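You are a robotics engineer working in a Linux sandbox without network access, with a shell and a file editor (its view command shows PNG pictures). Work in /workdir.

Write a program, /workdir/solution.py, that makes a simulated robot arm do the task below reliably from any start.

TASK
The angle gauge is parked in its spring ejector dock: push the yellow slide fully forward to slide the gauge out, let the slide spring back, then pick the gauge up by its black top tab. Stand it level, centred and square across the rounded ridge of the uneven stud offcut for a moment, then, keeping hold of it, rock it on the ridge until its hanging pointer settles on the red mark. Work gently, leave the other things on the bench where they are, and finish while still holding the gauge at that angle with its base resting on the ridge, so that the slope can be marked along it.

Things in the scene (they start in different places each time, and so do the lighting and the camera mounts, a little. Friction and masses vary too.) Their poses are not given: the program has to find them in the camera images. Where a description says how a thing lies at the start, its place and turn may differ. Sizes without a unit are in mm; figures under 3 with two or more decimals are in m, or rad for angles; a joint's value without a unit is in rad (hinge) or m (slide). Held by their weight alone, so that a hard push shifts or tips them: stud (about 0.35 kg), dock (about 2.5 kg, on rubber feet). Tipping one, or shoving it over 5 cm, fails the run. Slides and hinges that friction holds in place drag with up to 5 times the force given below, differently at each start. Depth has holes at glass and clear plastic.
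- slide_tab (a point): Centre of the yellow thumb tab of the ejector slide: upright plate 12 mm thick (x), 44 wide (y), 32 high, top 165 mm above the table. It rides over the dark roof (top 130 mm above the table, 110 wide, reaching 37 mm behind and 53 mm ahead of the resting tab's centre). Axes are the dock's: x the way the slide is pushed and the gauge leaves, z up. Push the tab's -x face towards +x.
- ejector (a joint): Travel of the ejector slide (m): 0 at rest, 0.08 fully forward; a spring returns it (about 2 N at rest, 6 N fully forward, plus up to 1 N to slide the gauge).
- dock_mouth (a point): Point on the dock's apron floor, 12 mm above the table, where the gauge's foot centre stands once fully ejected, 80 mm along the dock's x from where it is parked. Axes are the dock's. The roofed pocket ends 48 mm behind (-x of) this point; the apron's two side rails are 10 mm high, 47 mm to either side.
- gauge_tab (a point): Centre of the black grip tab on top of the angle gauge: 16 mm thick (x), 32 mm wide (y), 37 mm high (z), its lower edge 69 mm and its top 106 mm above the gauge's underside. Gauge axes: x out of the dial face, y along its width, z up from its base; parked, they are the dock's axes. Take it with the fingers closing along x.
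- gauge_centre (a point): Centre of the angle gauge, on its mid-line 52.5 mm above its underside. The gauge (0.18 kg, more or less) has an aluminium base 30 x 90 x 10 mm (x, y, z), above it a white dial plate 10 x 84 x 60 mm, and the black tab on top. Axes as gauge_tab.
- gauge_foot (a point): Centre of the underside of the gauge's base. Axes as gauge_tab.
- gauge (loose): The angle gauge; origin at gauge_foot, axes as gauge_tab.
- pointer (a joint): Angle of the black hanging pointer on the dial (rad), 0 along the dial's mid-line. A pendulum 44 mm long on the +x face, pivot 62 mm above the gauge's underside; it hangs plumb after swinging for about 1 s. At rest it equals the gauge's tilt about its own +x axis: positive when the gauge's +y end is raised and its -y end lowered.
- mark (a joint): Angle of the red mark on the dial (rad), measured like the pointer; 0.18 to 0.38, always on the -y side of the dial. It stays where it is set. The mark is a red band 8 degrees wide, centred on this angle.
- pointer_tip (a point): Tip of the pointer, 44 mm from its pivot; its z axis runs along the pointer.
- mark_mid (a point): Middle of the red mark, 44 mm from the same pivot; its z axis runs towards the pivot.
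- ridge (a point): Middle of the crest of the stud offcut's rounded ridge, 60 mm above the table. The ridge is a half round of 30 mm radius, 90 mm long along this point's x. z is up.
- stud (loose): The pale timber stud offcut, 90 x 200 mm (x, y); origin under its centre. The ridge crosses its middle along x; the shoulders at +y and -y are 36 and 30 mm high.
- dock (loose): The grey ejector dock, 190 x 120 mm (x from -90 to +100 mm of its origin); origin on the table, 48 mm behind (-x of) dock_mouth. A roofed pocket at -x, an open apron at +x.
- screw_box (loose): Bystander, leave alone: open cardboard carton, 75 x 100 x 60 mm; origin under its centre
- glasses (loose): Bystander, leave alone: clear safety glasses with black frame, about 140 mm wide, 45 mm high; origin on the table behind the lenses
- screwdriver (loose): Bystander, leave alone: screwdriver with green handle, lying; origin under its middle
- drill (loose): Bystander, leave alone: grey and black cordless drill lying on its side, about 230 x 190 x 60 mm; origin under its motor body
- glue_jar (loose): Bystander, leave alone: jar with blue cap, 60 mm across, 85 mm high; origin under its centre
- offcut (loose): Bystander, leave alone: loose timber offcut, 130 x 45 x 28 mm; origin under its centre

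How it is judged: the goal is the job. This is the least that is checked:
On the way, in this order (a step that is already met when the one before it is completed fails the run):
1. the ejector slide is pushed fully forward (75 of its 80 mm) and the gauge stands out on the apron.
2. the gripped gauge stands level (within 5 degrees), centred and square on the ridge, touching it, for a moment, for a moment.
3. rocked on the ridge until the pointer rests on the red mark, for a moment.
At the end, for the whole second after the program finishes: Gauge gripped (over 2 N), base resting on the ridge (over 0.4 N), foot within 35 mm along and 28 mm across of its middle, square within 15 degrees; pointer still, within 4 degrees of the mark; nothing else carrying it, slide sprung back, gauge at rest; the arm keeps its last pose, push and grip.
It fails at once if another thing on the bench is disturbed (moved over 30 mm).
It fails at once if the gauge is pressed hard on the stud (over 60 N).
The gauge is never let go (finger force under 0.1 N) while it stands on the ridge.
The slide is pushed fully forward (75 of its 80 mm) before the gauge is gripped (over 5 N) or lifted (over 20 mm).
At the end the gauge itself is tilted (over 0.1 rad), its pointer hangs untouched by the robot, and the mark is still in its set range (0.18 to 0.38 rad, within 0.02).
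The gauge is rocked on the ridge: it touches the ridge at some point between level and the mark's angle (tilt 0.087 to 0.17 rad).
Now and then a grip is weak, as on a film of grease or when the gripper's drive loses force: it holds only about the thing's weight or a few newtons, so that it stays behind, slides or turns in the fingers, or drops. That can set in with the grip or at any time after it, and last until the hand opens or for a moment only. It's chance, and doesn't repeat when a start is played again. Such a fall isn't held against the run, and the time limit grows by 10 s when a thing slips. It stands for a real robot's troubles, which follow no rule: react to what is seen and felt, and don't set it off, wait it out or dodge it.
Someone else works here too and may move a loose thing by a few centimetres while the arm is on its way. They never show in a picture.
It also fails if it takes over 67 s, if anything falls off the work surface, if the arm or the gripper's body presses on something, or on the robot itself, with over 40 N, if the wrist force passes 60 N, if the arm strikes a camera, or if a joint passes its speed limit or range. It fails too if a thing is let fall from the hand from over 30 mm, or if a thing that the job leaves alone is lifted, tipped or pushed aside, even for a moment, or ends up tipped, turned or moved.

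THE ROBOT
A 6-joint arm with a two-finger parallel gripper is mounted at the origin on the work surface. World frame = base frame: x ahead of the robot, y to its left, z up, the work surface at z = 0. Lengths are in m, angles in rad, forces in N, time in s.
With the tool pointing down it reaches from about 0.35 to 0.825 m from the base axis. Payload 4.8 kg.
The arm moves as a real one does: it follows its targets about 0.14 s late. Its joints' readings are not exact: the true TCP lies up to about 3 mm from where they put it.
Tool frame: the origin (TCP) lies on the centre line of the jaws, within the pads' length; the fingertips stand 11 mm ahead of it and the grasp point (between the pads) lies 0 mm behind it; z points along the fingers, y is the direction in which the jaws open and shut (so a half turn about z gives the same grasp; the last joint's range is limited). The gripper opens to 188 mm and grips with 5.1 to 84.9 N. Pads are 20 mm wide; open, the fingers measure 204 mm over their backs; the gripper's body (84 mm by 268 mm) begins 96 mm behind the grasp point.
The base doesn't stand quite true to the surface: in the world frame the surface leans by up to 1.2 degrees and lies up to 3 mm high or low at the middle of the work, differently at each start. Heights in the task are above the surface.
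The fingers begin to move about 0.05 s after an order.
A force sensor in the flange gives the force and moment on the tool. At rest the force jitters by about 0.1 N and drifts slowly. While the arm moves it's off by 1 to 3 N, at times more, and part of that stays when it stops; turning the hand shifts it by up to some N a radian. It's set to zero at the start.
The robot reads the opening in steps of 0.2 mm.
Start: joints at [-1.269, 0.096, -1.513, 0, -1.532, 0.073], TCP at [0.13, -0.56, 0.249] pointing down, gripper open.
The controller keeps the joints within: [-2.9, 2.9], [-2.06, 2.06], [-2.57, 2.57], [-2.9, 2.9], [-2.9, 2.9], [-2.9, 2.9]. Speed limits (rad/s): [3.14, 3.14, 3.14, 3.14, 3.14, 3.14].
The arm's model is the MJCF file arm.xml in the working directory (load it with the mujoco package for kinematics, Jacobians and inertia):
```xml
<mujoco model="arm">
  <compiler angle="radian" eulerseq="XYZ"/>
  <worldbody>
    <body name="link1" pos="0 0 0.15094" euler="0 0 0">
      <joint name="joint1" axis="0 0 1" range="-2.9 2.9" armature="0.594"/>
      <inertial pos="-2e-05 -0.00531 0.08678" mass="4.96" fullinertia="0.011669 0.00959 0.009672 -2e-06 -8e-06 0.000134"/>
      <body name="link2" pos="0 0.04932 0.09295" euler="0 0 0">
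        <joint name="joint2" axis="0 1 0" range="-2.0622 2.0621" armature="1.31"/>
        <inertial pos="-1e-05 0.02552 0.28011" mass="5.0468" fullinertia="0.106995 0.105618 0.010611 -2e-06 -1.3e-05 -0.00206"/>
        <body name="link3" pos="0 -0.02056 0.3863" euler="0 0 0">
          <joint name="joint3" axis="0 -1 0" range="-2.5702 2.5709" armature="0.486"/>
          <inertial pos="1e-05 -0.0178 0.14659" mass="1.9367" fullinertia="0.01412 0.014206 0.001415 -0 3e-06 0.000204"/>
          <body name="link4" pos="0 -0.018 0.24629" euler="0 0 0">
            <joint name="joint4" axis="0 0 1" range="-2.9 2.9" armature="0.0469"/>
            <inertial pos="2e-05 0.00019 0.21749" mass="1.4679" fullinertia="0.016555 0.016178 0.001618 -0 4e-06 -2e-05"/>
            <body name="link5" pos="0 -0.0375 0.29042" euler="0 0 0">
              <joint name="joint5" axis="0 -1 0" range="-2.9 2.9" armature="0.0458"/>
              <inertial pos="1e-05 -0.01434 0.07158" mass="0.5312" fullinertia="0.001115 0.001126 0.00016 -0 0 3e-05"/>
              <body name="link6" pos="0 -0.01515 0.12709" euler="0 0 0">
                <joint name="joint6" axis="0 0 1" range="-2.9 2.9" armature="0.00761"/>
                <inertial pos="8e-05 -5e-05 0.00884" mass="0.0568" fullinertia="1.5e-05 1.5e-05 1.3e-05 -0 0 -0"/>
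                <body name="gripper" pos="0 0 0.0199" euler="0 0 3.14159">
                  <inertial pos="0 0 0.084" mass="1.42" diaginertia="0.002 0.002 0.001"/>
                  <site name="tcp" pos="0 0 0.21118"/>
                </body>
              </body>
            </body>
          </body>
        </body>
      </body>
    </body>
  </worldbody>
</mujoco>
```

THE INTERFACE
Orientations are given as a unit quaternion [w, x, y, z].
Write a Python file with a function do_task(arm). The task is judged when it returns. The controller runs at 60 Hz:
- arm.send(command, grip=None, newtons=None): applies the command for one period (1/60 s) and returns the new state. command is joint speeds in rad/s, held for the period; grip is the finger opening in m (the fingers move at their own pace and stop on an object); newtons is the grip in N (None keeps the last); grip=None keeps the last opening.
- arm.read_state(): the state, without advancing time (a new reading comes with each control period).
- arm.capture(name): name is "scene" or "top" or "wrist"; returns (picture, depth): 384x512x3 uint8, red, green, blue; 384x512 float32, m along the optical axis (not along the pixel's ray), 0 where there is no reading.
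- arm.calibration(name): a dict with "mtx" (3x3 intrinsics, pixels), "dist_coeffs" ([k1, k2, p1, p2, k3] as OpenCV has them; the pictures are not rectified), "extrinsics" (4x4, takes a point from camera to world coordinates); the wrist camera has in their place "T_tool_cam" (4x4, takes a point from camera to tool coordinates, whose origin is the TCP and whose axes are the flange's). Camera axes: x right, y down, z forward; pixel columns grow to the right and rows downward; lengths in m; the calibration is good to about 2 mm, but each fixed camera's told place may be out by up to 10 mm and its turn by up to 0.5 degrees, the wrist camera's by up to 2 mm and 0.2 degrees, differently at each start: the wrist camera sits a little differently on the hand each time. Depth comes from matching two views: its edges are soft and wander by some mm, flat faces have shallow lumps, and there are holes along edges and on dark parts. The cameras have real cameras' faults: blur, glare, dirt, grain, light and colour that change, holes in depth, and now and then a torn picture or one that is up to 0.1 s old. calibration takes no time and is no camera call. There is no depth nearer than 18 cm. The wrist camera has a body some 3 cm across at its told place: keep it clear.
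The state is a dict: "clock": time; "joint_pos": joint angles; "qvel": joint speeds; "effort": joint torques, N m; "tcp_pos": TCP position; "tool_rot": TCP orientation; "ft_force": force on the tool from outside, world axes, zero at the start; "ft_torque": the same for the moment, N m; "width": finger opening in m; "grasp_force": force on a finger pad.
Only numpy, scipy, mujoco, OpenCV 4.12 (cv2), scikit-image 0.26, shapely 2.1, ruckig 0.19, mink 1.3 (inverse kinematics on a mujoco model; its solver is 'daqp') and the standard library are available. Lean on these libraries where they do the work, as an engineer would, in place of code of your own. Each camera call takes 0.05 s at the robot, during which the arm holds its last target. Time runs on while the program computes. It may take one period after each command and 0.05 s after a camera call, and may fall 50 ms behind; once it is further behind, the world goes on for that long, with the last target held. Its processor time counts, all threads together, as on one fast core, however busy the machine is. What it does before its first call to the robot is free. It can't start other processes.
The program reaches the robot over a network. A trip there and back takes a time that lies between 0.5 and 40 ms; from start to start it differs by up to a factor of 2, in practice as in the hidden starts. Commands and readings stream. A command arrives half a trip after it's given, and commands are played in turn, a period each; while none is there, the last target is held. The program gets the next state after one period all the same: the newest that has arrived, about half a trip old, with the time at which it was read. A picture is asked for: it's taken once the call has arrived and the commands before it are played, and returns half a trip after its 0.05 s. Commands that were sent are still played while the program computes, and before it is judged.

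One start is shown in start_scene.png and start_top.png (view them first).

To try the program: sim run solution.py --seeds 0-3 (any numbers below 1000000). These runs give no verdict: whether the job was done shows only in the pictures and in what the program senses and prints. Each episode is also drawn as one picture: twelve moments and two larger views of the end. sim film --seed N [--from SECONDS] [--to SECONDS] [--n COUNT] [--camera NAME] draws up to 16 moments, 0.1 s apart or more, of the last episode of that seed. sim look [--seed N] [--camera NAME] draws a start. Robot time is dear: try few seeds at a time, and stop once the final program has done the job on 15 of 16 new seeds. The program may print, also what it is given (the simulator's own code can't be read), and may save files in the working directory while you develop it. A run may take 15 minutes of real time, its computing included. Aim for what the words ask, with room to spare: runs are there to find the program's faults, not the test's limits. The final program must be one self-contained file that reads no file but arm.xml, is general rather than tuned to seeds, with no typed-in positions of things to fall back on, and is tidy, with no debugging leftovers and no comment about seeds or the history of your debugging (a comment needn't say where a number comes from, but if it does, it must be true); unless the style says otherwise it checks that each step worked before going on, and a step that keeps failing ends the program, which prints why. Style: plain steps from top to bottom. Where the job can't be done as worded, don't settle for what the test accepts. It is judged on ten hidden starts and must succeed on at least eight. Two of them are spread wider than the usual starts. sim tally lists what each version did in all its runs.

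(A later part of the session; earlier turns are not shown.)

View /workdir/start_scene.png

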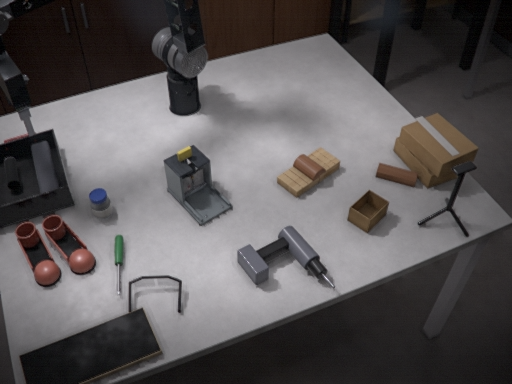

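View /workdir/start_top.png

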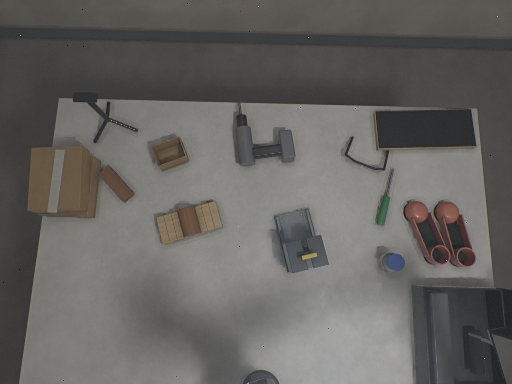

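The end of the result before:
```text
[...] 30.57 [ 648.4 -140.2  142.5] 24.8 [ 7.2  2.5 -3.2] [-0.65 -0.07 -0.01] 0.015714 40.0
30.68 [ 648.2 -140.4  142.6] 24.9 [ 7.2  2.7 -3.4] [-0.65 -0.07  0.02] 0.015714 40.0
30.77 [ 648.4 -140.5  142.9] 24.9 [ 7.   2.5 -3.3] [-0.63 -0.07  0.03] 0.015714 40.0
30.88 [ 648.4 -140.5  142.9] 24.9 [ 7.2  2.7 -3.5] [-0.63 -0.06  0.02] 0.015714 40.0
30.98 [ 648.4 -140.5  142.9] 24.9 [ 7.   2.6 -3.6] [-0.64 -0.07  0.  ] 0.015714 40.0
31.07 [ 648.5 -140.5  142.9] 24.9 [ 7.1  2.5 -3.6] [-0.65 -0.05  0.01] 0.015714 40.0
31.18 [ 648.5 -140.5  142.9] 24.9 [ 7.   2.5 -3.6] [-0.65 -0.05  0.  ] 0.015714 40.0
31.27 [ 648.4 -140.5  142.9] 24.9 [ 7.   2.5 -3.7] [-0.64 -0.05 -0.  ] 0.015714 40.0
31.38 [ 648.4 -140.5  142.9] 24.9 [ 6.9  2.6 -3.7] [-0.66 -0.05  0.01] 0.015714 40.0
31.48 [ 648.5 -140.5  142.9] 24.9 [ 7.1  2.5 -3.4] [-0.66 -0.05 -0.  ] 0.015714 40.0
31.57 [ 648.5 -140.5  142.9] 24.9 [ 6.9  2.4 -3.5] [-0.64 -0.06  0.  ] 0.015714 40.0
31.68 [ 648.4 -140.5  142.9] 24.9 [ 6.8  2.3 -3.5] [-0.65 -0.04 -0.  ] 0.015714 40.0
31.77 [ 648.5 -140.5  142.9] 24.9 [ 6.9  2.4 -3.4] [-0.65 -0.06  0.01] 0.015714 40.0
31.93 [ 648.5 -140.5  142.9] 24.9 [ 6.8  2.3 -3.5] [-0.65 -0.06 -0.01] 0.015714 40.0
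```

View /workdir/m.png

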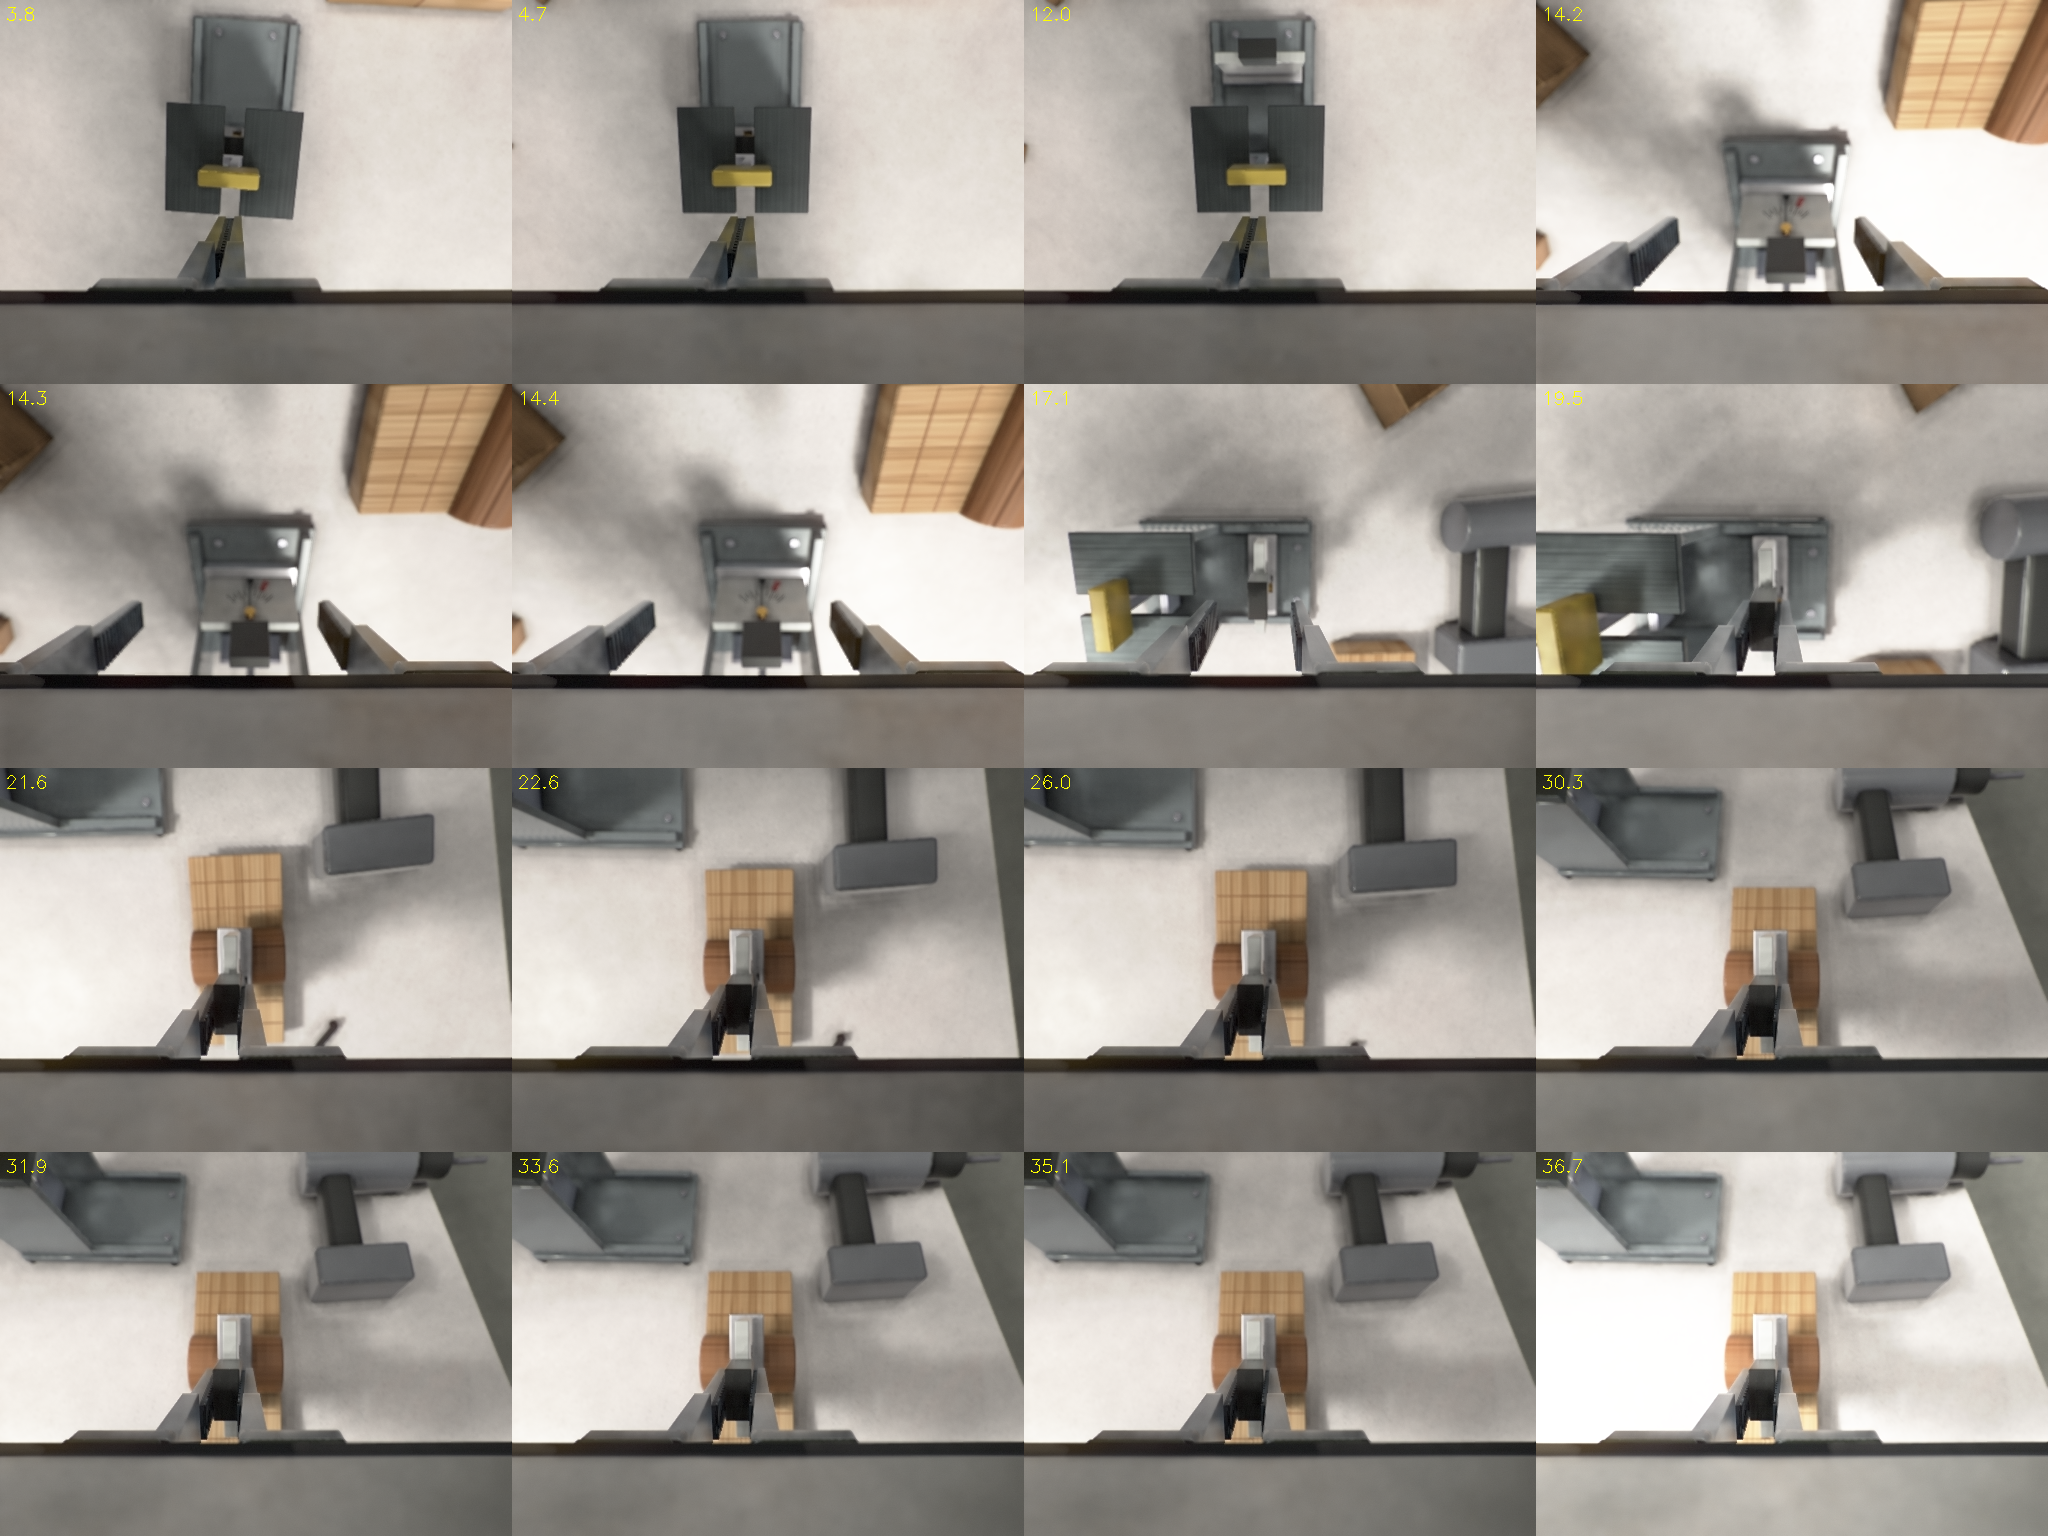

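```bash
cd /workdir; python - <<'E'
s=open('solution.py').read()
def rep(a,b):
    global s
    assert a in s,a
    s=s.replace(a,b)
def block(a,b,new):
    global s
    i=s.index(a); j=s.index(b,i) if b else len(s); s=s[:i]+new+s[j:]
rep("import cv2\nimport mink","from collections import deque\nfrom dataclasses import dataclass\nfrom itertools import product\n\nimport cv2\nimport mink")
rep("from shapely import MultiPoint","from shapely import MultiPoint, box")
rep("GRIP_HEIGHT = 0.088 ","GRIP_HEIGHT = 0.091 ")
rep("REST_FORCE = 4.0       # N with which the gauge is kept on the ridge",
    "LOWEST_GRIP = 0.081    # any lower, and a fingertip would come near the pointer's hub\nREST_FORCE = 3.0       # N with which the gauge is at least kept on the ridge")
rep('''    """The gauge has to be gripped anew."""
''','''    """The gauge has to be gripped anew."""


@dataclass
class Scene:
    """What is known so far."""
    clutter: np.ndarray        # points on all that stood on the bench at the start
    dock: np.ndarray
    stud: np.ndarray
    gauge: np.ndarray = None   # where the gauge last was, when not held
    hold: np.ndarray = None    # the tool's pose in the frame of the held gauge
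    mark: float = None

    def fixtures(self):
        return (DOCK, self.dock), (STUD, self.stud)
''')
rep('''(-42, 42, -134, 134, -210, -96))''','''(-42, 42, -134, 134, -210, -96), (42, 88, -3, 33, -210, -172))''')
rep("Fingers and body of the gripper in the tool frame","Fingers, body and camera of the gripper in the tool frame")
rep('''SLIDE_X = -0.053                 # middle of the resting slide tab, in the dock's frame
''','''SLIDE_X = -0.053                 # middle of the resting slide tab, in the dock's frame
RESTING = (np.eye(4),                            # how the gauge can rest: upright,
           shift(z=0.015) @ turn(y=1.637),       # flat on the base's edge and the tab,
           shift(z=0.045) @ turn(x=1.62))        # or on its side
''')
block("        self.state = arm.read_state()\n        self.adopt","\n    def adopt",'''        self.state = arm.read_state()
        self.forces = deque([self.state["ft_force"]], maxlen=6)
        self.adopt_readings()
''')
rep('''    def force(self):
        return self.state["ft_force"]
''','''    def force(self):
        return self.state["ft_force"]

    def steady_force(self):
        return np.median(self.forces, axis=0)
''')
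rep("        self.state = self.arm.send(speeds, **grip)\n","        self.state = self.arm.send(speeds, **grip)\n        self.forces.append(self.force())\n")
rep("min(acceleration / distance, 4 / angle)","acceleration / max(distance, 0.3 * angle)")
block("    def resting_force","    def look",'''    def feel_towards(self, target, speed, newtons):
        """Move, but stop and ease off at a change of force. Returns True if something was met."""
        offset = self.steady_force()
        met = self.move(target, speed, until=lambda: norm(self.steady_force() - offset) > newtons)
        if met:
            self.move(self.tool(), acceleration=3.0)
        return met

    def rise_to(self, height):
        self.move(shift(z=max(0, height - self.target[2, 3])) @ self.target)

    def resting_force(self, seconds):
        """Let the arm come to rest, then read the force."""
        self.wait(seconds)
        return self.steady_force()

''')
rep('''        view.points = view.away_from(hand_shape(self.state["width"]), tool, 0.002)
''','''        view.points = away_from(view.points, [(hand_shape(self.state["width"]), tool)], 0.002)
''')
rep('''        self.points = apply(place, camera.rays[used] * depth[used, None])
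''','''        self.points = apply(place, camera.rays[used] * depth[used, None])
        self.bench = fit_bench(self.points)

    def raised(self, height):
        """The points that lie more than a height above the bench."""
        return self.points[apply(inv(self.bench), self.points)[:, 2] > height]

    def on_bench(self, frame):
        """A pose with the same place and heading, set level on the bench."""
        return self.bench @ shift(*apply(inv(self.bench), frame[:3, 3])[:2]) @ turn(z=heading(frame))
''')
block("    def away_from(self","    def seen_through","")
rep('''def fit_bench(points):''','''def away_from(points, things, margin):
    """The points that lie on none of the things, given as (shape, pose)."""
    for shape, frame in things:
        points = points[~near(points, shape, frame, margin)]
    return points


def fit_bench(points):''')
rep("def search(points, shape, around, radius, angles):","def search(points, shape, around, radius, degrees, resting=np.eye(4)):")
rep("outline = height_map(SAMPLES[shape], 28)","outline = height_map(apply(resting, SAMPLES[shape]), 28)")
rep("for angle in angles:\n        spin = cv2.getRotationMatrix2D((28, 28), np.degrees(angle), 1)","for angle in degrees:\n        spin = cv2.getRotationMatrix2D((28, 28), float(angle), 1)")
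rep("    return around @ shift(x, y) @ turn(z=angle)","    return around @ shift(x, y) @ turn(z=np.radians(angle)) @ resting")
block("def locate(view","def slide_travel",'''def locate(view, shape, guess):
    """Pose of the dock or the stud in a wrist view, some centimetres from a guess, or None."""
    found = search(view.points, shape, view.on_bench(guess), 0.08, range(-30, 31, 5))
    found, count = fit(view.raised(0.007), shape, found, "xyZ", 0.012)
    print('   locate', count, round(view.seen_through(shape, found), 2), np.array(gap(found, guess)), found[:3,3]) #DEV
    return found if count > 800 and view.seen_through(shape, found) < 0.25 else None


def fit_gauge(view, scene, guess, free, margin):
    """Pose of the gauge within a margin of a guess, or None."""
    points = view.raised(0.004)
    points = away_from(points[near(points, GAUGE, guess, 0.05)], scene.fixtures(), 0.004)
    found = fit(points, GAUGE, guess, free, margin)[0]
    found, count = fit(points, GAUGE, found, free, 0.006)
    share = count / max(near(points, GAUGE, found, 0.008).sum(), 1)
    d = inv(guess) @ found #DEV
    print('   gauge', count, round(share, 2), round(view.seen_through(GAUGE, found), 2), d[:3,3]*1000, Rotation.from_matrix(d[:3,:3]).as_rotvec(degrees=True)) #DEV
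    return found if count > 200 and share > 0.5 and view.seen_through(GAUGE, found) < 0.15 else None


def locate_standing_gauge(view, scene, guess):
    """Pose of the upright gauge, some centimetres from a guess, or None."""
    around = pose(guess[:3, 3], view.on_bench(guess)[:3, :3])
    return fit_gauge(view, scene, search(view.points, GAUGE, around, 0.06, range(-45, 46, 5)), "xyzZ", 0.012)


def locate_dropped_gauge(view, scene):
    """Pose of the gauge, standing or fallen, around the place where it was lost, or None."""
    points = away_from(view.points, scene.fixtures(), 0.005)
    for resting in RESTING:
        guess = search(points, GAUGE, view.on_bench(scene.gauge), 0.2, range(0, 360, 10), resting)
        found = fit_gauge(view, scene, guess, "xyzXYZ", 0.015)
        if found is not None:
            # Depth does not tell the gauge's front from its back: take the one that has turned less.
            return min(found, found @ turn(z=np.pi), key=lambda option: gap(option, scene.gauge)[1])
    return None


''')
block("# ---------------------------------------------------------------- the steps",None,'''# ---------------------------------------------------------------- holding the gauge

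def grip_is_weak(robot):
    return robot.state["grasp_force"] < 0.93 * GRIP_FORCE


def hand_is_empty(robot):
    return robot.state["width"] < 0.010


def close_fingers(robot, width):
    robot.wait(0.15)
    robot.wait(0.5, grip=0.0, newtons=GRIP_FORCE)
    if grip_is_weak(robot) or abs(robot.state["width"] - width) > 0.003:
        raise LostGrip("the fingers did not close firmly on the tab")


def check_held(robot, scene):
    if hand_is_empty(robot):
        scene.gauge = robot.tool() @ inv(scene.hold)
        raise LostGrip("the gauge has left the fingers")


def carry(robot, scene, gauge):
    robot.move(gauge @ scene.hold, speed=0.35, acceleration=0.9, until=lambda: hand_is_empty(robot))
    check_held(robot, scene)


def see_held(robot, scene, settle):
    """See how the gauge sits in the fingers now. Returns the view without it, and its pose."""
    for swung in (0, 0.3, -0.3, 0, 0.6, -0.6):
        view = robot.look(settle=settle)
        check_held(robot, scene)
        gauge = fit_gauge(view, scene, robot.tool() @ turn(y=swung) @ inv(scene.hold), "xyzX", 0.03)
        if gauge is not None:
            scene.hold = inv(gauge) @ robot.tool()
            view.points = away_from(view.points, [(GAUGE, gauge)], 0.008)
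            return view, gauge
        settle = 0.05
    raise Failed("the gauge cannot be made out in the fingers")


def rolled(stud, angle):
    """Pose of a gauge that has rolled by an angle from standing level on the middle of the ridge."""
    axis = stud @ shift(z=RIDGE_HEIGHT - RIDGE_RADIUS)
    return axis @ turn(x=angle) @ shift(0, RIDGE_RADIUS * angle, RIDGE_RADIUS)


class Contact:
    """Keeps the held gauge resting on the ridge, and rolls it there."""

    def __init__(self, robot, scene, offset):
        self.robot, self.scene, self.offset = robot, scene, offset
        self.floor = self.height(robot.target)

    def normal(self):
        return (self.robot.target @ inv(self.scene.hold))[:3, 2]

    def force(self):
        return (self.robot.force() - self.offset) @ self.normal()

    def height(self, tool):
        """Height of the grasp point above the ridge, along the gauge's z axis."""
        axis = apply(self.scene.stud, (0, 0, RIDGE_HEIGHT - RIDGE_RADIUS))
        return (tool[:3, 3] - axis) @ (tool @ inv(self.scene.hold))[:3, 2] - RIDGE_RADIUS

    def step(self, motion=np.eye(4), give=None):
        """Aim a little above or below where the tool is, as the gauge presses too hard or too lightly.

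        The floor only sinks while the gauge presses too lightly, so that a gauge which slides in a
        weak grip is not pushed through the fingers.
        """
        if give is None:
            give = 0.0002 * (self.force() - REST_FORCE)
        wanted = self.height(self.robot.tool()) + give
        if give < 0:
            self.floor = max(min(self.floor, wanted), LOWEST_GRIP)
        target = motion @ self.robot.target
        change = np.clip(max(wanted, self.floor) - self.height(target), -0.002, 0.002)
        self.robot.step(shift(*self.normal() * change) @ target)
        check_held(self.robot, self.scene)
        if self.force() > 30:
            raise Failed("the gauge presses too hard on the stud")

    def roll_to(self, angle):
        stud = self.scene.stud
        start = last = tilt(self.robot.tool() @ inv(self.scene.hold), stud)
        span = max(abs(angle - start), 1e-3)
        for share in ramp(0.15 / span, 0.25 / span):
            now = start + share * (angle - start)
            self.step(rolled(stud, now) @ inv(rolled(stud, last)))
            last = now

    def settle_at(self, angle):
        """Roll until the gauge is seen and felt resting at an angle. Returns whether it is centred."""
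        for _ in range(TRIES + 1):
            self.roll_to(angle)
            for _ in range(round(1.4 / DT)):
                self.step()
            view, gauge = see_held(self.robot, self.scene, settle=0)
            print('rock %.3f %.3f F %.1f h %.4f floor %.4f' % (angle, tilt(gauge, self.scene.stud), self.force(), self.height(self.robot.tool()), self.floor), (inv(rolled(self.scene.stud, angle)) @ gauge)[:3, 3] * 1000, round(self.robot.state['grasp_force'], 1), self.robot.state['clock']) #DEV
            if abs(tilt(gauge, self.scene.stud) - angle) < np.radians(1.2) and self.force() > 1.5:
                stud = locate(view, STUD, self.scene.stud)
                return close(gauge, rolled(self.scene.stud if stud is None else stud, angle), 0.015, 6)
        raise Failed("the gauge does not come to rest on the ridge at the wanted angle")


# ---------------------------------------------------------------- after a slip

def is_free(points, shape, frames, margin):
    return all(near(points, shape, frame, margin).sum() < 5 for frame in frames)


def plan_standing_up(robot, scene, view):
    """A slanted hold on the tab of the fallen gauge, and a free place to stand it on."""
    gauge, back = scene.gauge, shift(z=-0.06)
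    others = np.vstack([away_from(view.raised(0.008), [(GAUGE, gauge)], 0.012), scene.clutter])
    flat = abs(gauge[2, 0]) > abs(gauge[2, 1])
    up = np.sign(gauge[2, :2]) * (flat, not flat)
    spots = [view.on_bench(shift(*gauge[:3, 3])) @ shift(x, y) for x, y in
             sorted(product(np.arange(-0.2, 0.21, 0.05), repeat=2), key=norm)]
    spots = [spot for spot in spots if norm(others[:, :2] - spot[:2, 3], axis=1).min() > 0.09]
    for slant, flip in product((0.6, 0.8), (0, np.pi)):
        hold = (shift(z=GRIP_HEIGHT) @ turn(z=np.arctan2(up[1], up[0])) @ turn(y=np.pi / 2 - slant)
                @ DOWN @ turn(z=flip))
        hold = inv(gauge) @ shift(z=max(0, 0.017 - (inv(view.bench) @ gauge @ hold)[2, 3])) @ gauge @ hold
        way = [shift(z=0.12) @ gauge @ hold, gauge @ hold @ back, gauge @ hold]
        if not (is_free(others, hand_shape(0.055), way, 0.003) and robot.can_reach(*way)):
            continue
        for spot, angle in product(spots[:8], (0, 0.8, -0.8, 1.5, -1.5)):
            place = spot @ turn(z=angle)
            onward = [shift(z=0.08) @ place @ hold, place @ hold, place @ hold @ back]
            if is_free(others, hand_shape(0.055), onward, 0.01) and robot.can_reach(way[0], *onward):
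                return hold, 0.032 if flat else 0.016, place
    raise Failed("the gauge has fallen where the hand cannot stand it up")


def stand_up(robot, scene, view):
    """Take the fallen gauge by its tab and set it upright on the bench."""
    scene.hold, width, place = plan_standing_up(robot, scene, view)
    grasp = scene.gauge @ scene.hold
    robot.step(grip=0.055)
    robot.move(shift(z=0.12) @ grasp)
    robot.move(grasp @ shift(z=-0.06))
    robot.move(grasp @ shift(z=-0.02), speed=0.1)
    robot.wait(0.2)
    robot.feel_towards(grasp, speed=0.03, newtons=5)
    close_fingers(robot, width)
    carry(robot, scene, shift(z=0.12) @ scene.gauge)
    carry(robot, scene, shift(z=0.08) @ place)
    carry(robot, scene, shift(z=0.015) @ place)
    robot.wait(0.3)
    robot.feel_towards(shift(z=-0.01) @ place @ scene.hold, speed=0.02, newtons=3)
    scene.gauge = place


def find_gauge_again(robot, scene):
    """Let go, look for the gauge, and stand it up if it has fallen over."""
    has_fallen = False
    for _ in range(TRIES):
        robot.wait(0.3, grip=max(0.05, robot.state["width"] + 0.02))
        robot.move(robot.target @ shift(z=-0.05), speed=0.15)
        robot.rise_to(0.2)
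        x, y = scene.gauge[:2, 3]
        robot.step(grip=0.18)
        robot.move(shift(x, y, 0.22) @ turn(z=np.arctan2(y, x)) @ DOWN)
        view = robot.look()
        for name, shape in (("dock", DOCK), ("stud", STUD)):
            found = locate(view, shape, getattr(scene, name))
            if found is not None:
                setattr(scene, name, found)
        gauge = locate_dropped_gauge(view, scene)
        if gauge is None:
            continue
        scene.gauge = gauge
        if gauge[2, 2] > 0.95:
            if has_fallen:
                read_dial(robot, scene)   # makes sure that its front was not taken for its back
            return
        has_fallen = True
        try:
            stand_up(robot, scene, view)
        except LostGrip as trouble:
            print(f"Standing the gauge up: {trouble}.")
    raise Failed("the gauge cannot be found, or stood up again")


# ---------------------------------------------------------------- the steps of the job

def survey(robot):
    """Find the dock and the stud roughly, with the top camera."""
    for _ in range(TRIES):
        view = robot.look("top", settle=0)
        ahead = view.bench @ shift(x=0.55)   # the middle of the arm's reach
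        dock = search(view.points, DOCK, ahead, 0.42, range(-180, 180, 10))
        stud = search(view.points, STUD, ahead, 0.42, range(-90, 90, 6))
        print('survey', dock[:3,3], round(heading(dock), 2), stud[:3,3], round(heading(stud), 2), view.seen_through(DOCK, dock), view.seen_through(STUD, stud)) #DEV
        if max(view.seen_through(DOCK, dock), view.seen_through(STUD, stud)) < 0.35:
            return Scene(view.raised(0.015), dock, stud)
    raise Failed("the top camera does not find the dock and the stud")


def behind_slide(dock):
    return dock @ shift(-0.085, 0, 0.20) @ DOWN


def go_to_dock(robot, scene):
    """Close the fingers and hover behind the slide."""
    robot.step(grip=0.0, newtons=20)
    robot.move(shift(z=0.05) @ robot.target)
    robot.move(behind_slide(scene.dock), speed=0.6)
    robot.wait(0.4)
    robot.adopt_readings()   # the first readings were taken while the arm still sagged


def look_at_dock(robot, scene):
    """Follow the dock until it is seen where it was expected. Returns the last view."""
    for _ in range(TRIES + 1):
        robot.move(behind_slide(scene.dock))
        view = robot.look()
        found = locate(view, DOCK, scene.dock)
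        if found is not None:
            expected, scene.dock = scene.dock, found
            if close(found, expected, 0.006, 3):
                return view
    raise Failed("the wrist camera does not find the dock")


def push_slide(robot, dock):
    """Push the slide to its stop with the closed fingers, then ease it back."""
    def at(travel):
        # The way dips a little, so that the fingers' friction holds the dock down and does not lift it.
        return dock @ shift(SLIDE_X - 0.016 + travel, 0, 0.155 - 0.03 * travel) @ DOWN

    def pushing():
        return (offset - robot.force()) @ dock[:3, 0]

    if not robot.feel_towards(at(-0.016), speed=0.08, newtons=10):
        offset = robot.resting_force(0.3)
        robot.move(at(0.0), speed=0.03)
        if not robot.move(at(0.076), speed=0.06, acceleration=0.4, until=lambda: pushing() > 15):
            spring = (offset - robot.resting_force(0.3)) @ dock[:3, 0]
            hit = ( #DEV
            robot.move(at(0.089), speed=0.008, until=lambda: pushing() > spring + 2)
            ) #DEV
            print('push', round(spring, 1), hit, (inv(at(0)) @ robot.target)[:3, 3], (inv(at(0)) @ robot.tool())[:3, 3]) #DEV
        robot.move(at(-0.016), speed=0.12, acceleration=0.6)
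    robot.move(behind_slide(dock))


def eject_gauge(robot, scene):
    """Slide the gauge out, and see that it stands on the apron and that the slide is back."""
    look_at_dock(robot, scene)
    for _ in range(TRIES - 1):
        push_slide(robot, scene.dock)
        view = look_at_dock(robot, scene)
        scene.gauge = locate_standing_gauge(view, scene, scene.dock @ MOUTH)
        travel = slide_travel(view, scene.dock)
        is_out = scene.gauge is not None and (inv(scene.dock @ MOUTH) @ scene.gauge)[0, 3] > -0.004
        print('out', None if scene.gauge is None else (inv(scene.dock @ MOUTH) @ scene.gauge)[:3, 3] * 1000) #DEV
        if is_out and travel is not None and travel < 0.008:
            return
    raise Failed("the gauge does not come out, or the slide does not spring back")


def read_dial(robot, scene):
    """Look at the dial from the front until three pictures agree on the mark's angle."""
    robot.step(grip=0.12)
    robot.move(scene.gauge @ shift(0.02, 0, 0.19) @ DOWN)
    sideways = robot.cameras["wrist"].mount[1, 3]   # puts the camera straight before the pointer
    for lean in (0.5, 0.35, 0.2, 0.05):
        stance = scene.gauge @ shift(0.05, sideways, 0.11) @ turn(y=lean) @ DOWN
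        if not robot.can_reach(stance):
            continue
        robot.move(stance)
        angles = []
        for settle in (0.4, 0.05, 0.05, 0.05, 0.05):
            view = robot.look(settle=settle)
            gauge = locate_standing_gauge(view, scene, scene.gauge)
            if gauge is None:
                continue
            scene.gauge = gauge
            angle = mark_angle(view, gauge)
            if angle is not None:
                angles.append(angle)
            if len(angles) >= 3 and np.sort(abs(angles - np.median(angles)))[2] < 0.02:
                scene.mark = np.clip(np.median(angles), 0.18, 0.38)
                return
    raise Failed("the red mark cannot be read on the dial")


def pick_up(robot, scene):
    """Grip the tab, lift the gauge a little and see that it comes along."""
    robot.rise_to(0.19)
    for side in (1, -1):
        hold = shift(z=GRIP_HEIGHT) @ turn(z=side * np.pi / 2) @ DOWN
        way = scene.gauge @ shift(z=0.06), scene.gauge, rolled(scene.stud, 0), rolled(scene.stud, scene.mark)
        if robot.can_reach(*(place @ hold for place in way)):
            break
    else:
        raise Failed("the arm cannot reach both the gauge and the ridge")
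    robot.step(grip=0.05)
    robot.move(scene.gauge @ shift(z=0.07) @ hold)
    gauge = locate_standing_gauge(robot.look(), scene, scene.gauge)
    if gauge is None:
        raise LostGrip("the gauge is not where it was")
    scene.gauge, scene.hold = gauge, hold
    robot.move(gauge @ shift(z=0.04) @ hold)
    if robot.feel_towards(gauge @ hold, speed=0.06, newtons=8):
        raise LostGrip("the fingers met something on the way down")
    close_fingers(robot, 0.016)
    robot.move(gauge @ shift(z=0.012) @ hold, speed=0.06)
    see_held(robot, scene, settle=0.3)
    if grip_is_weak(robot) or not close(scene.hold, hold, 0.006, 4):
        robot.feel_towards(gauge @ hold, speed=0.02, newtons=4)
        raise LostGrip("the gauge did not come up firmly")


def carry_to_stud(robot, scene):
    """Bring the gauge over the ridge, round the dock's pocket if that is in the way."""
    goal = scene.stud @ shift(z=RIDGE_HEIGHT + HOVER)
    start = shift(z=goal[2, 3] - scene.gauge[2, 3]) @ scene.gauge
    carry(robot, scene, start)
    here, there = inv(scene.dock) @ start, inv(scene.dock) @ goal
    corners = list(product((-0.025, 0.025), (-0.045, 0.045), (0,)))
    swept = MultiPoint(np.vstack([apply(here, corners), apply(there, corners)])[:, :2]).convex_hull
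    if swept.distance(box(-0.09, -0.06, 0, 0.06)) < 0.015:
        carry(robot, scene, scene.dock @ shift(0.06, np.sign(there[1, 3]) * 0.13, here[2, 3]))
    carry(robot, scene, goal)


def stand_on_ridge(robot, scene):
    """Line the gauge up, lower it until the ridge is felt and hold it level there."""
    for _ in range(TRIES + 2):
        view, gauge = see_held(robot, scene, settle=0.4)
        stud = locate(view, STUD, scene.stud)
        if stud is None:
            continue
        scene.stud, level = stud, rolled(stud, 0)
        height = (inv(level) @ gauge)[2, 3]   # less than HOVER if the gauge has slid down in the fingers
        if close(gauge, level @ shift(z=height), 0.010, 5):
            robot.move(level @ shift(z=min(height, 0.005)) @ scene.hold, speed=0.04, acceleration=0.4)
            offset = robot.resting_force(0.4)
            if robot.move(level @ shift(z=-0.007) @ scene.hold, speed=0.006,
                          until=lambda: (robot.force() - offset) @ level[:3, 2] > 1.5):
                print('touch', (inv(level) @ robot.tool() @ inv(scene.hold))[:3, 3] * 1000, robot.state['clock']) #DEV
                contact = Contact(robot, scene, offset)
                if contact.settle_at(0.0):
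                    return contact
        carry(robot, scene, level @ shift(z=HOVER))
    raise Failed("the gauge cannot be stood on the middle of the ridge")


def rock_to_mark(contact, scene):
    """Roll the gauge to the mark's angle and leave it bearing on the ridge."""
    if not contact.settle_at(scene.mark):
        raise Failed("the gauge has wandered off the middle of the ridge")
    contact.step(give=-0.0003)
    contact.robot.wait(1.0) #DEV
    print('end', contact.force()) #DEV


def do_task(arm):
    np.set_printoptions(precision=3, suppress=True) #DEV
    robot = Robot(arm)
    try:
        scene = survey(robot)
        go_to_dock(robot, scene)
        eject_gauge(robot, scene)
        read_dial(robot, scene)
        for _ in range(TRIES):
            try:
                pick_up(robot, scene)
                carry_to_stud(robot, scene)
                contact = stand_on_ridge(robot, scene)
                rock_to_mark(contact, scene)
                print(f"Done: the gauge rests on the ridge at the mark, {np.degrees(scene.mark):.1f} degrees.")
                return
            except LostGrip as trouble:
                print(f"Gripping anew: {trouble}.")
                find_gauge_again(robot, scene)
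        raise Failed("the gauge keeps slipping")
    except Failed as trouble:
        print(f"Stopped: {trouble}.")
''')
rep("return Scene(view.raised(0.015), dock, stud)","return Scene(away_from(view.raised(0.015), [(DOCK, dock), (STUD, stud)], 0.025), dock, stud)")
rep("# points on all that stood on the bench at the start","# points on the other things on the bench")
rep('''others = np.vstack([away_from(view.raised(0.008), [(GAUGE, gauge)], 0.012), scene.clutter])''',
'''others = np.vstack([away_from(view.raised(0.008), [(GAUGE, gauge)], 0.012), scene.clutter,
                        *(apply(frame, SAMPLES[shape]) for shape, frame in scene.fixtures())])''')
open('solution.py','w').write(s)
E
sh go.sh 6-9; python fz.py 4
```

View /workdir/m.png

```text
seed 6: ran (18.37 s, 0.55 s of it while the program computed)
  peaks (forces smoothed over 0.04 s; joint_speed as a share of its limit): {'wrist_N': 12.66, 'joint_speed': 0.47}
  printed:
    survey [0.63  0.11  0.002] 0.17 [ 0.51  -0.275  0.005] 0.31 0.13706140350877194 0.16458333333333333
       locate 9264 0.06 [0.007 0.033] [0.624 0.112 0.002]
       locate 9398 0.07 [0.001 0.01 ] [0.625 0.113 0.002]
    push 7.1 True [0.084 0.    0.003] [0.082 0.002 0.003]
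       locate 7599 0.07 [0.    0.004] [0.625 0.113 0.002]
       gauge 1472 0.95 0.0 [-0.694 -4.245  0.433] [-0.   -0.    4.85]
       slide 473 0.0018238449273539417 0.1654456281941094
    out [-1.062  0.832  0.433]
       gauge 0 0.0 0.42 [-0.  0.  0.] [ 0. -0. -0.]
       gauge 0 0.0 0.88 [-0.  0.  0.] [ 0. -0. -0.]
       gauge 0 0.0 0.38 [ 0. -0.  0.] [-0. -0. -0.]
       gauge 0 0.0 0.38 [-0. -0.  0.] [0. 0. 0.]
       gauge 0 0.0 0.92 [0. 0. 0.] [-0. -0. -0.]
       gauge 0 0.0 0.29 [-0. -0.  0.] [-0.  0.  0.]
       gauge 0 0.0 0.34 [-0.  0.  0.] [-0. -0.  0.]
       gauge 0 0.0 0.29 [ 0. -0.  0.] [ 0. -0.  0.]
       gauge 0 0.0 0.31 [0. 0. 0.] [-0.  0.  0.]
       gauge 0 0.0 0.29 [0. 0. 0.] [-0. -0.  0.]
       gauge 0 0.0 0.07 [ 0. -0.  0.] [ 0. -0. -0.]
       gauge 0 0.0 0.04 [-0. -0.  0.] [-0.  0.  0.]
       gauge 0 0.0 0.08 [0. 0. 0.] [ 0. -0. -0.]
       gauge 0 0.0 0.05 [0. 0. 0.] [-0. -0.  0.]
       gauge 0 0.0 0.06 [0. 0. 0.] [ 0. -0. -0.]
    Stopped: the red mark cannot be read on the dial.
    saved 0.4111_0.0050
seed 7: ran (19.64 s, 0.7 s of it while the program computed)
  peaks (forces smoothed over 0.04 s; joint_speed as a share of its limit): {'wrist_N': 13.36, 'joint_speed': 0.45}
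  printed:
    survey [ 0.555 -0.1   -0.002] -0.17 [0.555 0.23  0.003] 0.21 0.14035087719298245 0.16041666666666668
       locate 9156 0.07 [0.012 0.019] [ 0.545 -0.093 -0.001]
       locate 9243 0.07 [0.001 0.015] [ 0.546 -0.092 -0.001]
    push 6.2 True [ 0.083 -0.     0.003] [ 0.083 -0.001  0.002]
       locate 7455 0.08 [0.001 0.   ] [ 0.546 -0.092 -0.001]
       gauge 1497 0.95 0.0 [ 4.407 -4.479 -0.055] [-0.     0.    -4.401]
       slide 443 0.0027785832333238683 0.16434031522934459
    out [-0.219  0.922 -0.055]
       gauge 93 0.75 0.32 [ 7.409 -9.099 -2.773] [-0.     0.     9.168]
       gauge 115 0.81 0.31 [  4.276 -24.153  -3.815] [ -0.      0.    -23.555]
       gauge 0 0.0 0.42 [ 0. -0.  0.] [ 0.  0. -0.]
       gauge 0 0.0 0.46 [ 0. -0.  0.] [-0. -0.  0.]
       gauge 518 0.39 0.71 [-7.116  4.68   1.895] [-0.    -0.    47.302]
       gauge 70 0.74 0.32 [-4.711 -5.471 -1.329] [ 0.    -0.    15.157]
       gauge 0 0.0 0.41 [ 0. -0.  0.] [ 0. -0. -0.]
       gauge 0 0.0 0.42 [ 0.  0. -0.] [-0. -0. -0.]
       gauge 87 0.84 0.3 [  7.883 -14.383  -5.369] [ 0.   -0.    3.41]
       gauge 0 0.0 0.38 [-0.  0. -0.] [-0. -0. -0.]
       gauge 0 0.0 0.09 [ 0. -0.  0.] [ 0.  0. -0.]
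       gauge 42 0.69 0.26 [ 0.8   -6.197 -1.073] [-0.     0.    -6.115]
       gauge 56 0.75 0.27 [ -0.317 -15.273  -1.452] [-0.     0.    -6.274]
       gauge 0 0.0 0.13 [ 0. -0.  0.] [ 0.  0. -0.]
       gauge 0 0.0 0.29 [0. 0. 0.] [-0.  0.  0.]
       gauge 0 0.0 0.03 [ 0. -0.  0.] [ 0. -0.  0.]
       gauge 0 0.0 0.0 [0. 0. 0.] [ 0.  0. -0.]
       gauge 0 0.0 0.07 [0. 0. 0.] [-0. -0. -0.]
       gauge 0 0.0 0.0 [0. 0. 0.] [-0. -0.  0.]
       gauge 0 0.0 0.06 [ 0. -0.  0.] [-0. -0.  0.]
    Stopped: the red mark cannot be read on the dial.
    saved 0.3402_-0.0077
seed 8: ran (19.62 s, 0.38 s of it while the program computed)
  peaks (forces smoothed over 0.04 s; joint_speed as a share of its limit): {'wrist_N': 14.85, 'joint_speed': 0.53}
  printed:
    survey [0.54  0.13  0.002] -0.17 [ 0.46  -0.165  0.003] -0.21 0.15021929824561403 0.17083333333333334
       locate 8928 0.07 [0.01  0.059] [ 0.532  0.134 -0.002]
       locate 9347 0.06 [0.001 0.014] [ 0.532  0.136 -0.001]
    push 6.9 True [0.083 0.    0.002] [0.083 0.001 0.002]
       locate 7451 0.07 [0.001 0.001] [ 0.533  0.135 -0.001]
       gauge 1516 0.95 0.0 [ 3.541 -3.26   0.37 ] [ 0.    -0.    -4.427]
       slide 455 0.001696616929260271 0.1652380504967435
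    out [-1.188  2.061  0.37 ]
       gauge 303 0.26 0.76 [-4.595 15.455  2.272] [-0.   -0.   25.28]
       gauge 0 0.0 0.44 [0. 0. 0.] [-0.  0. -0.]
       gauge 0 0.0 0.31 [0. 0. 0.] [-0.  0. -0.]
       gauge 0 0.0 0.3 [ 0. -0.  0.] [0. 0. 0.]
       gauge 0 0.0 0.47 [0. 0. 0.] [-0.  0. -0.]
       gauge 0 0.0 0.36 [0. 0. 0.] [-0.  0. -0.]
       gauge 0 0.0 0.41 [-0.  0.  0.] [-0.  0. -0.]
       gauge 0 0.0 0.83 [ 0.  0. -0.] [ 0.  0. -0.]
       gauge 184 0.51 0.78 [-12.997  12.843   4.317] [ 0.    -0.    -8.331]
       gauge 0 0.0 0.39 [-0.  0. -0.] [ 0. -0.  0.]
       gauge 0 0.0 0.13 [0. 0. 0.] [ 0. -0.  0.]
       gauge 0 0.0 0.29 [-0.  0.  0.] [-0. -0. -0.]
       gauge 0 0.0 0.13 [0. 0. 0.] [ 0. -0.  0.]
       gauge 0 0.0 0.29 [0. 0. 0.] [ 0. -0. -0.]
       gauge 0 0.0 0.09 [0. 0. 0.] [ 0. -0. -0.]
       gauge 0 0.0 0.05 [-0.  0.  0.] [-0. -0.  0.]
       gauge 0 0.0 0.01 [ 0.  0. -0.] [-0. -0. -0.]
       gauge 0 0.0 0.04 [ 0. -0. -0.] [-0.  0. -0.]
       gauge 0 0.0 0.06 [ 0.  0. -0.] [ 0.  0. -0.]
       gauge 0 0.0 0.05 [0. 0. 0.] [ 0.  0. -0.]
    Stopped: the red mark cannot be read on the dial.
    saved 0.3985_0.0312
seed 9: ran (16.9 s, 0.56 s of it while the program computed)
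  peaks (forces smoothed over 0.04 s; joint_speed as a share of its limit): {'wrist_N': 12.22, 'joint_speed': 0.39}
  printed:
    survey [ 0.67  -0.08  -0.002] 0.17 [ 0.5    0.195 -0.002] 0.31 0.18311403508771928 0.10625
       locate 9245 0.05 [0.016 0.009] [ 0.655 -0.085  0.   ]
       locate 9329 0.08 [0.    0.009] [ 0.655 -0.085  0.   ]
    push 6.9 True [ 0.085 -0.     0.003] [0.082 0.001 0.002]
       locate 7484 0.08 [0.    0.001] [ 0.655 -0.085  0.   ]
       gauge 1523 0.95 0.0 [ 3.611 -4.529  0.047] [ 0.    -0.    -4.617]
       slide 438 0.0021231279246433712 0.16448429614506327
    out [-1.008  0.803  0.047]
       gauge 0 0.0 0.17 [ 0. -0.  0.] [-0.  0. -0.]
       gauge 0 0.0 0.32 [ 0.  0. -0.] [-0. -0.  0.]
       gauge 0 0.0 0.22 [-0. -0. -0.] [-0. -0.  0.]
       gauge 0 0.0 0.11 [-0.  0.  0.] [ 0.  0. -0.]
       gauge 0 0.0 0.3 [0. 0. 0.] [ 0. -0.  0.]
       gauge 0 0.0 0.09 [0. 0. 0.] [ 0. -0. -0.]
       gauge 0 0.0 0.06 [ 0. -0. -0.] [ 0. -0.  0.]
       gauge 0 0.0 0.05 [ 0. -0.  0.] [0. 0. 0.]
       gauge 0 0.0 0.04 [0. 0. 0.] [ 0. -0. -0.]
       gauge 0 0.0 0.05 [0. 0. 0.] [ 0.  0. -0.]
    Stopped: the red mark cannot be read on the dial.
    saved 0.3878_0.0330
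seed 6 drawn, picture: /workdir/pics/film_19_6.png
seed 7 drawn, picture: /workdir/pics/film_19_7.png
seed 8 drawn, picture: /workdir/pics/film_19_8.png
seed 9 drawn, picture: /workdir/pics/film_19_9.png
4 run
```

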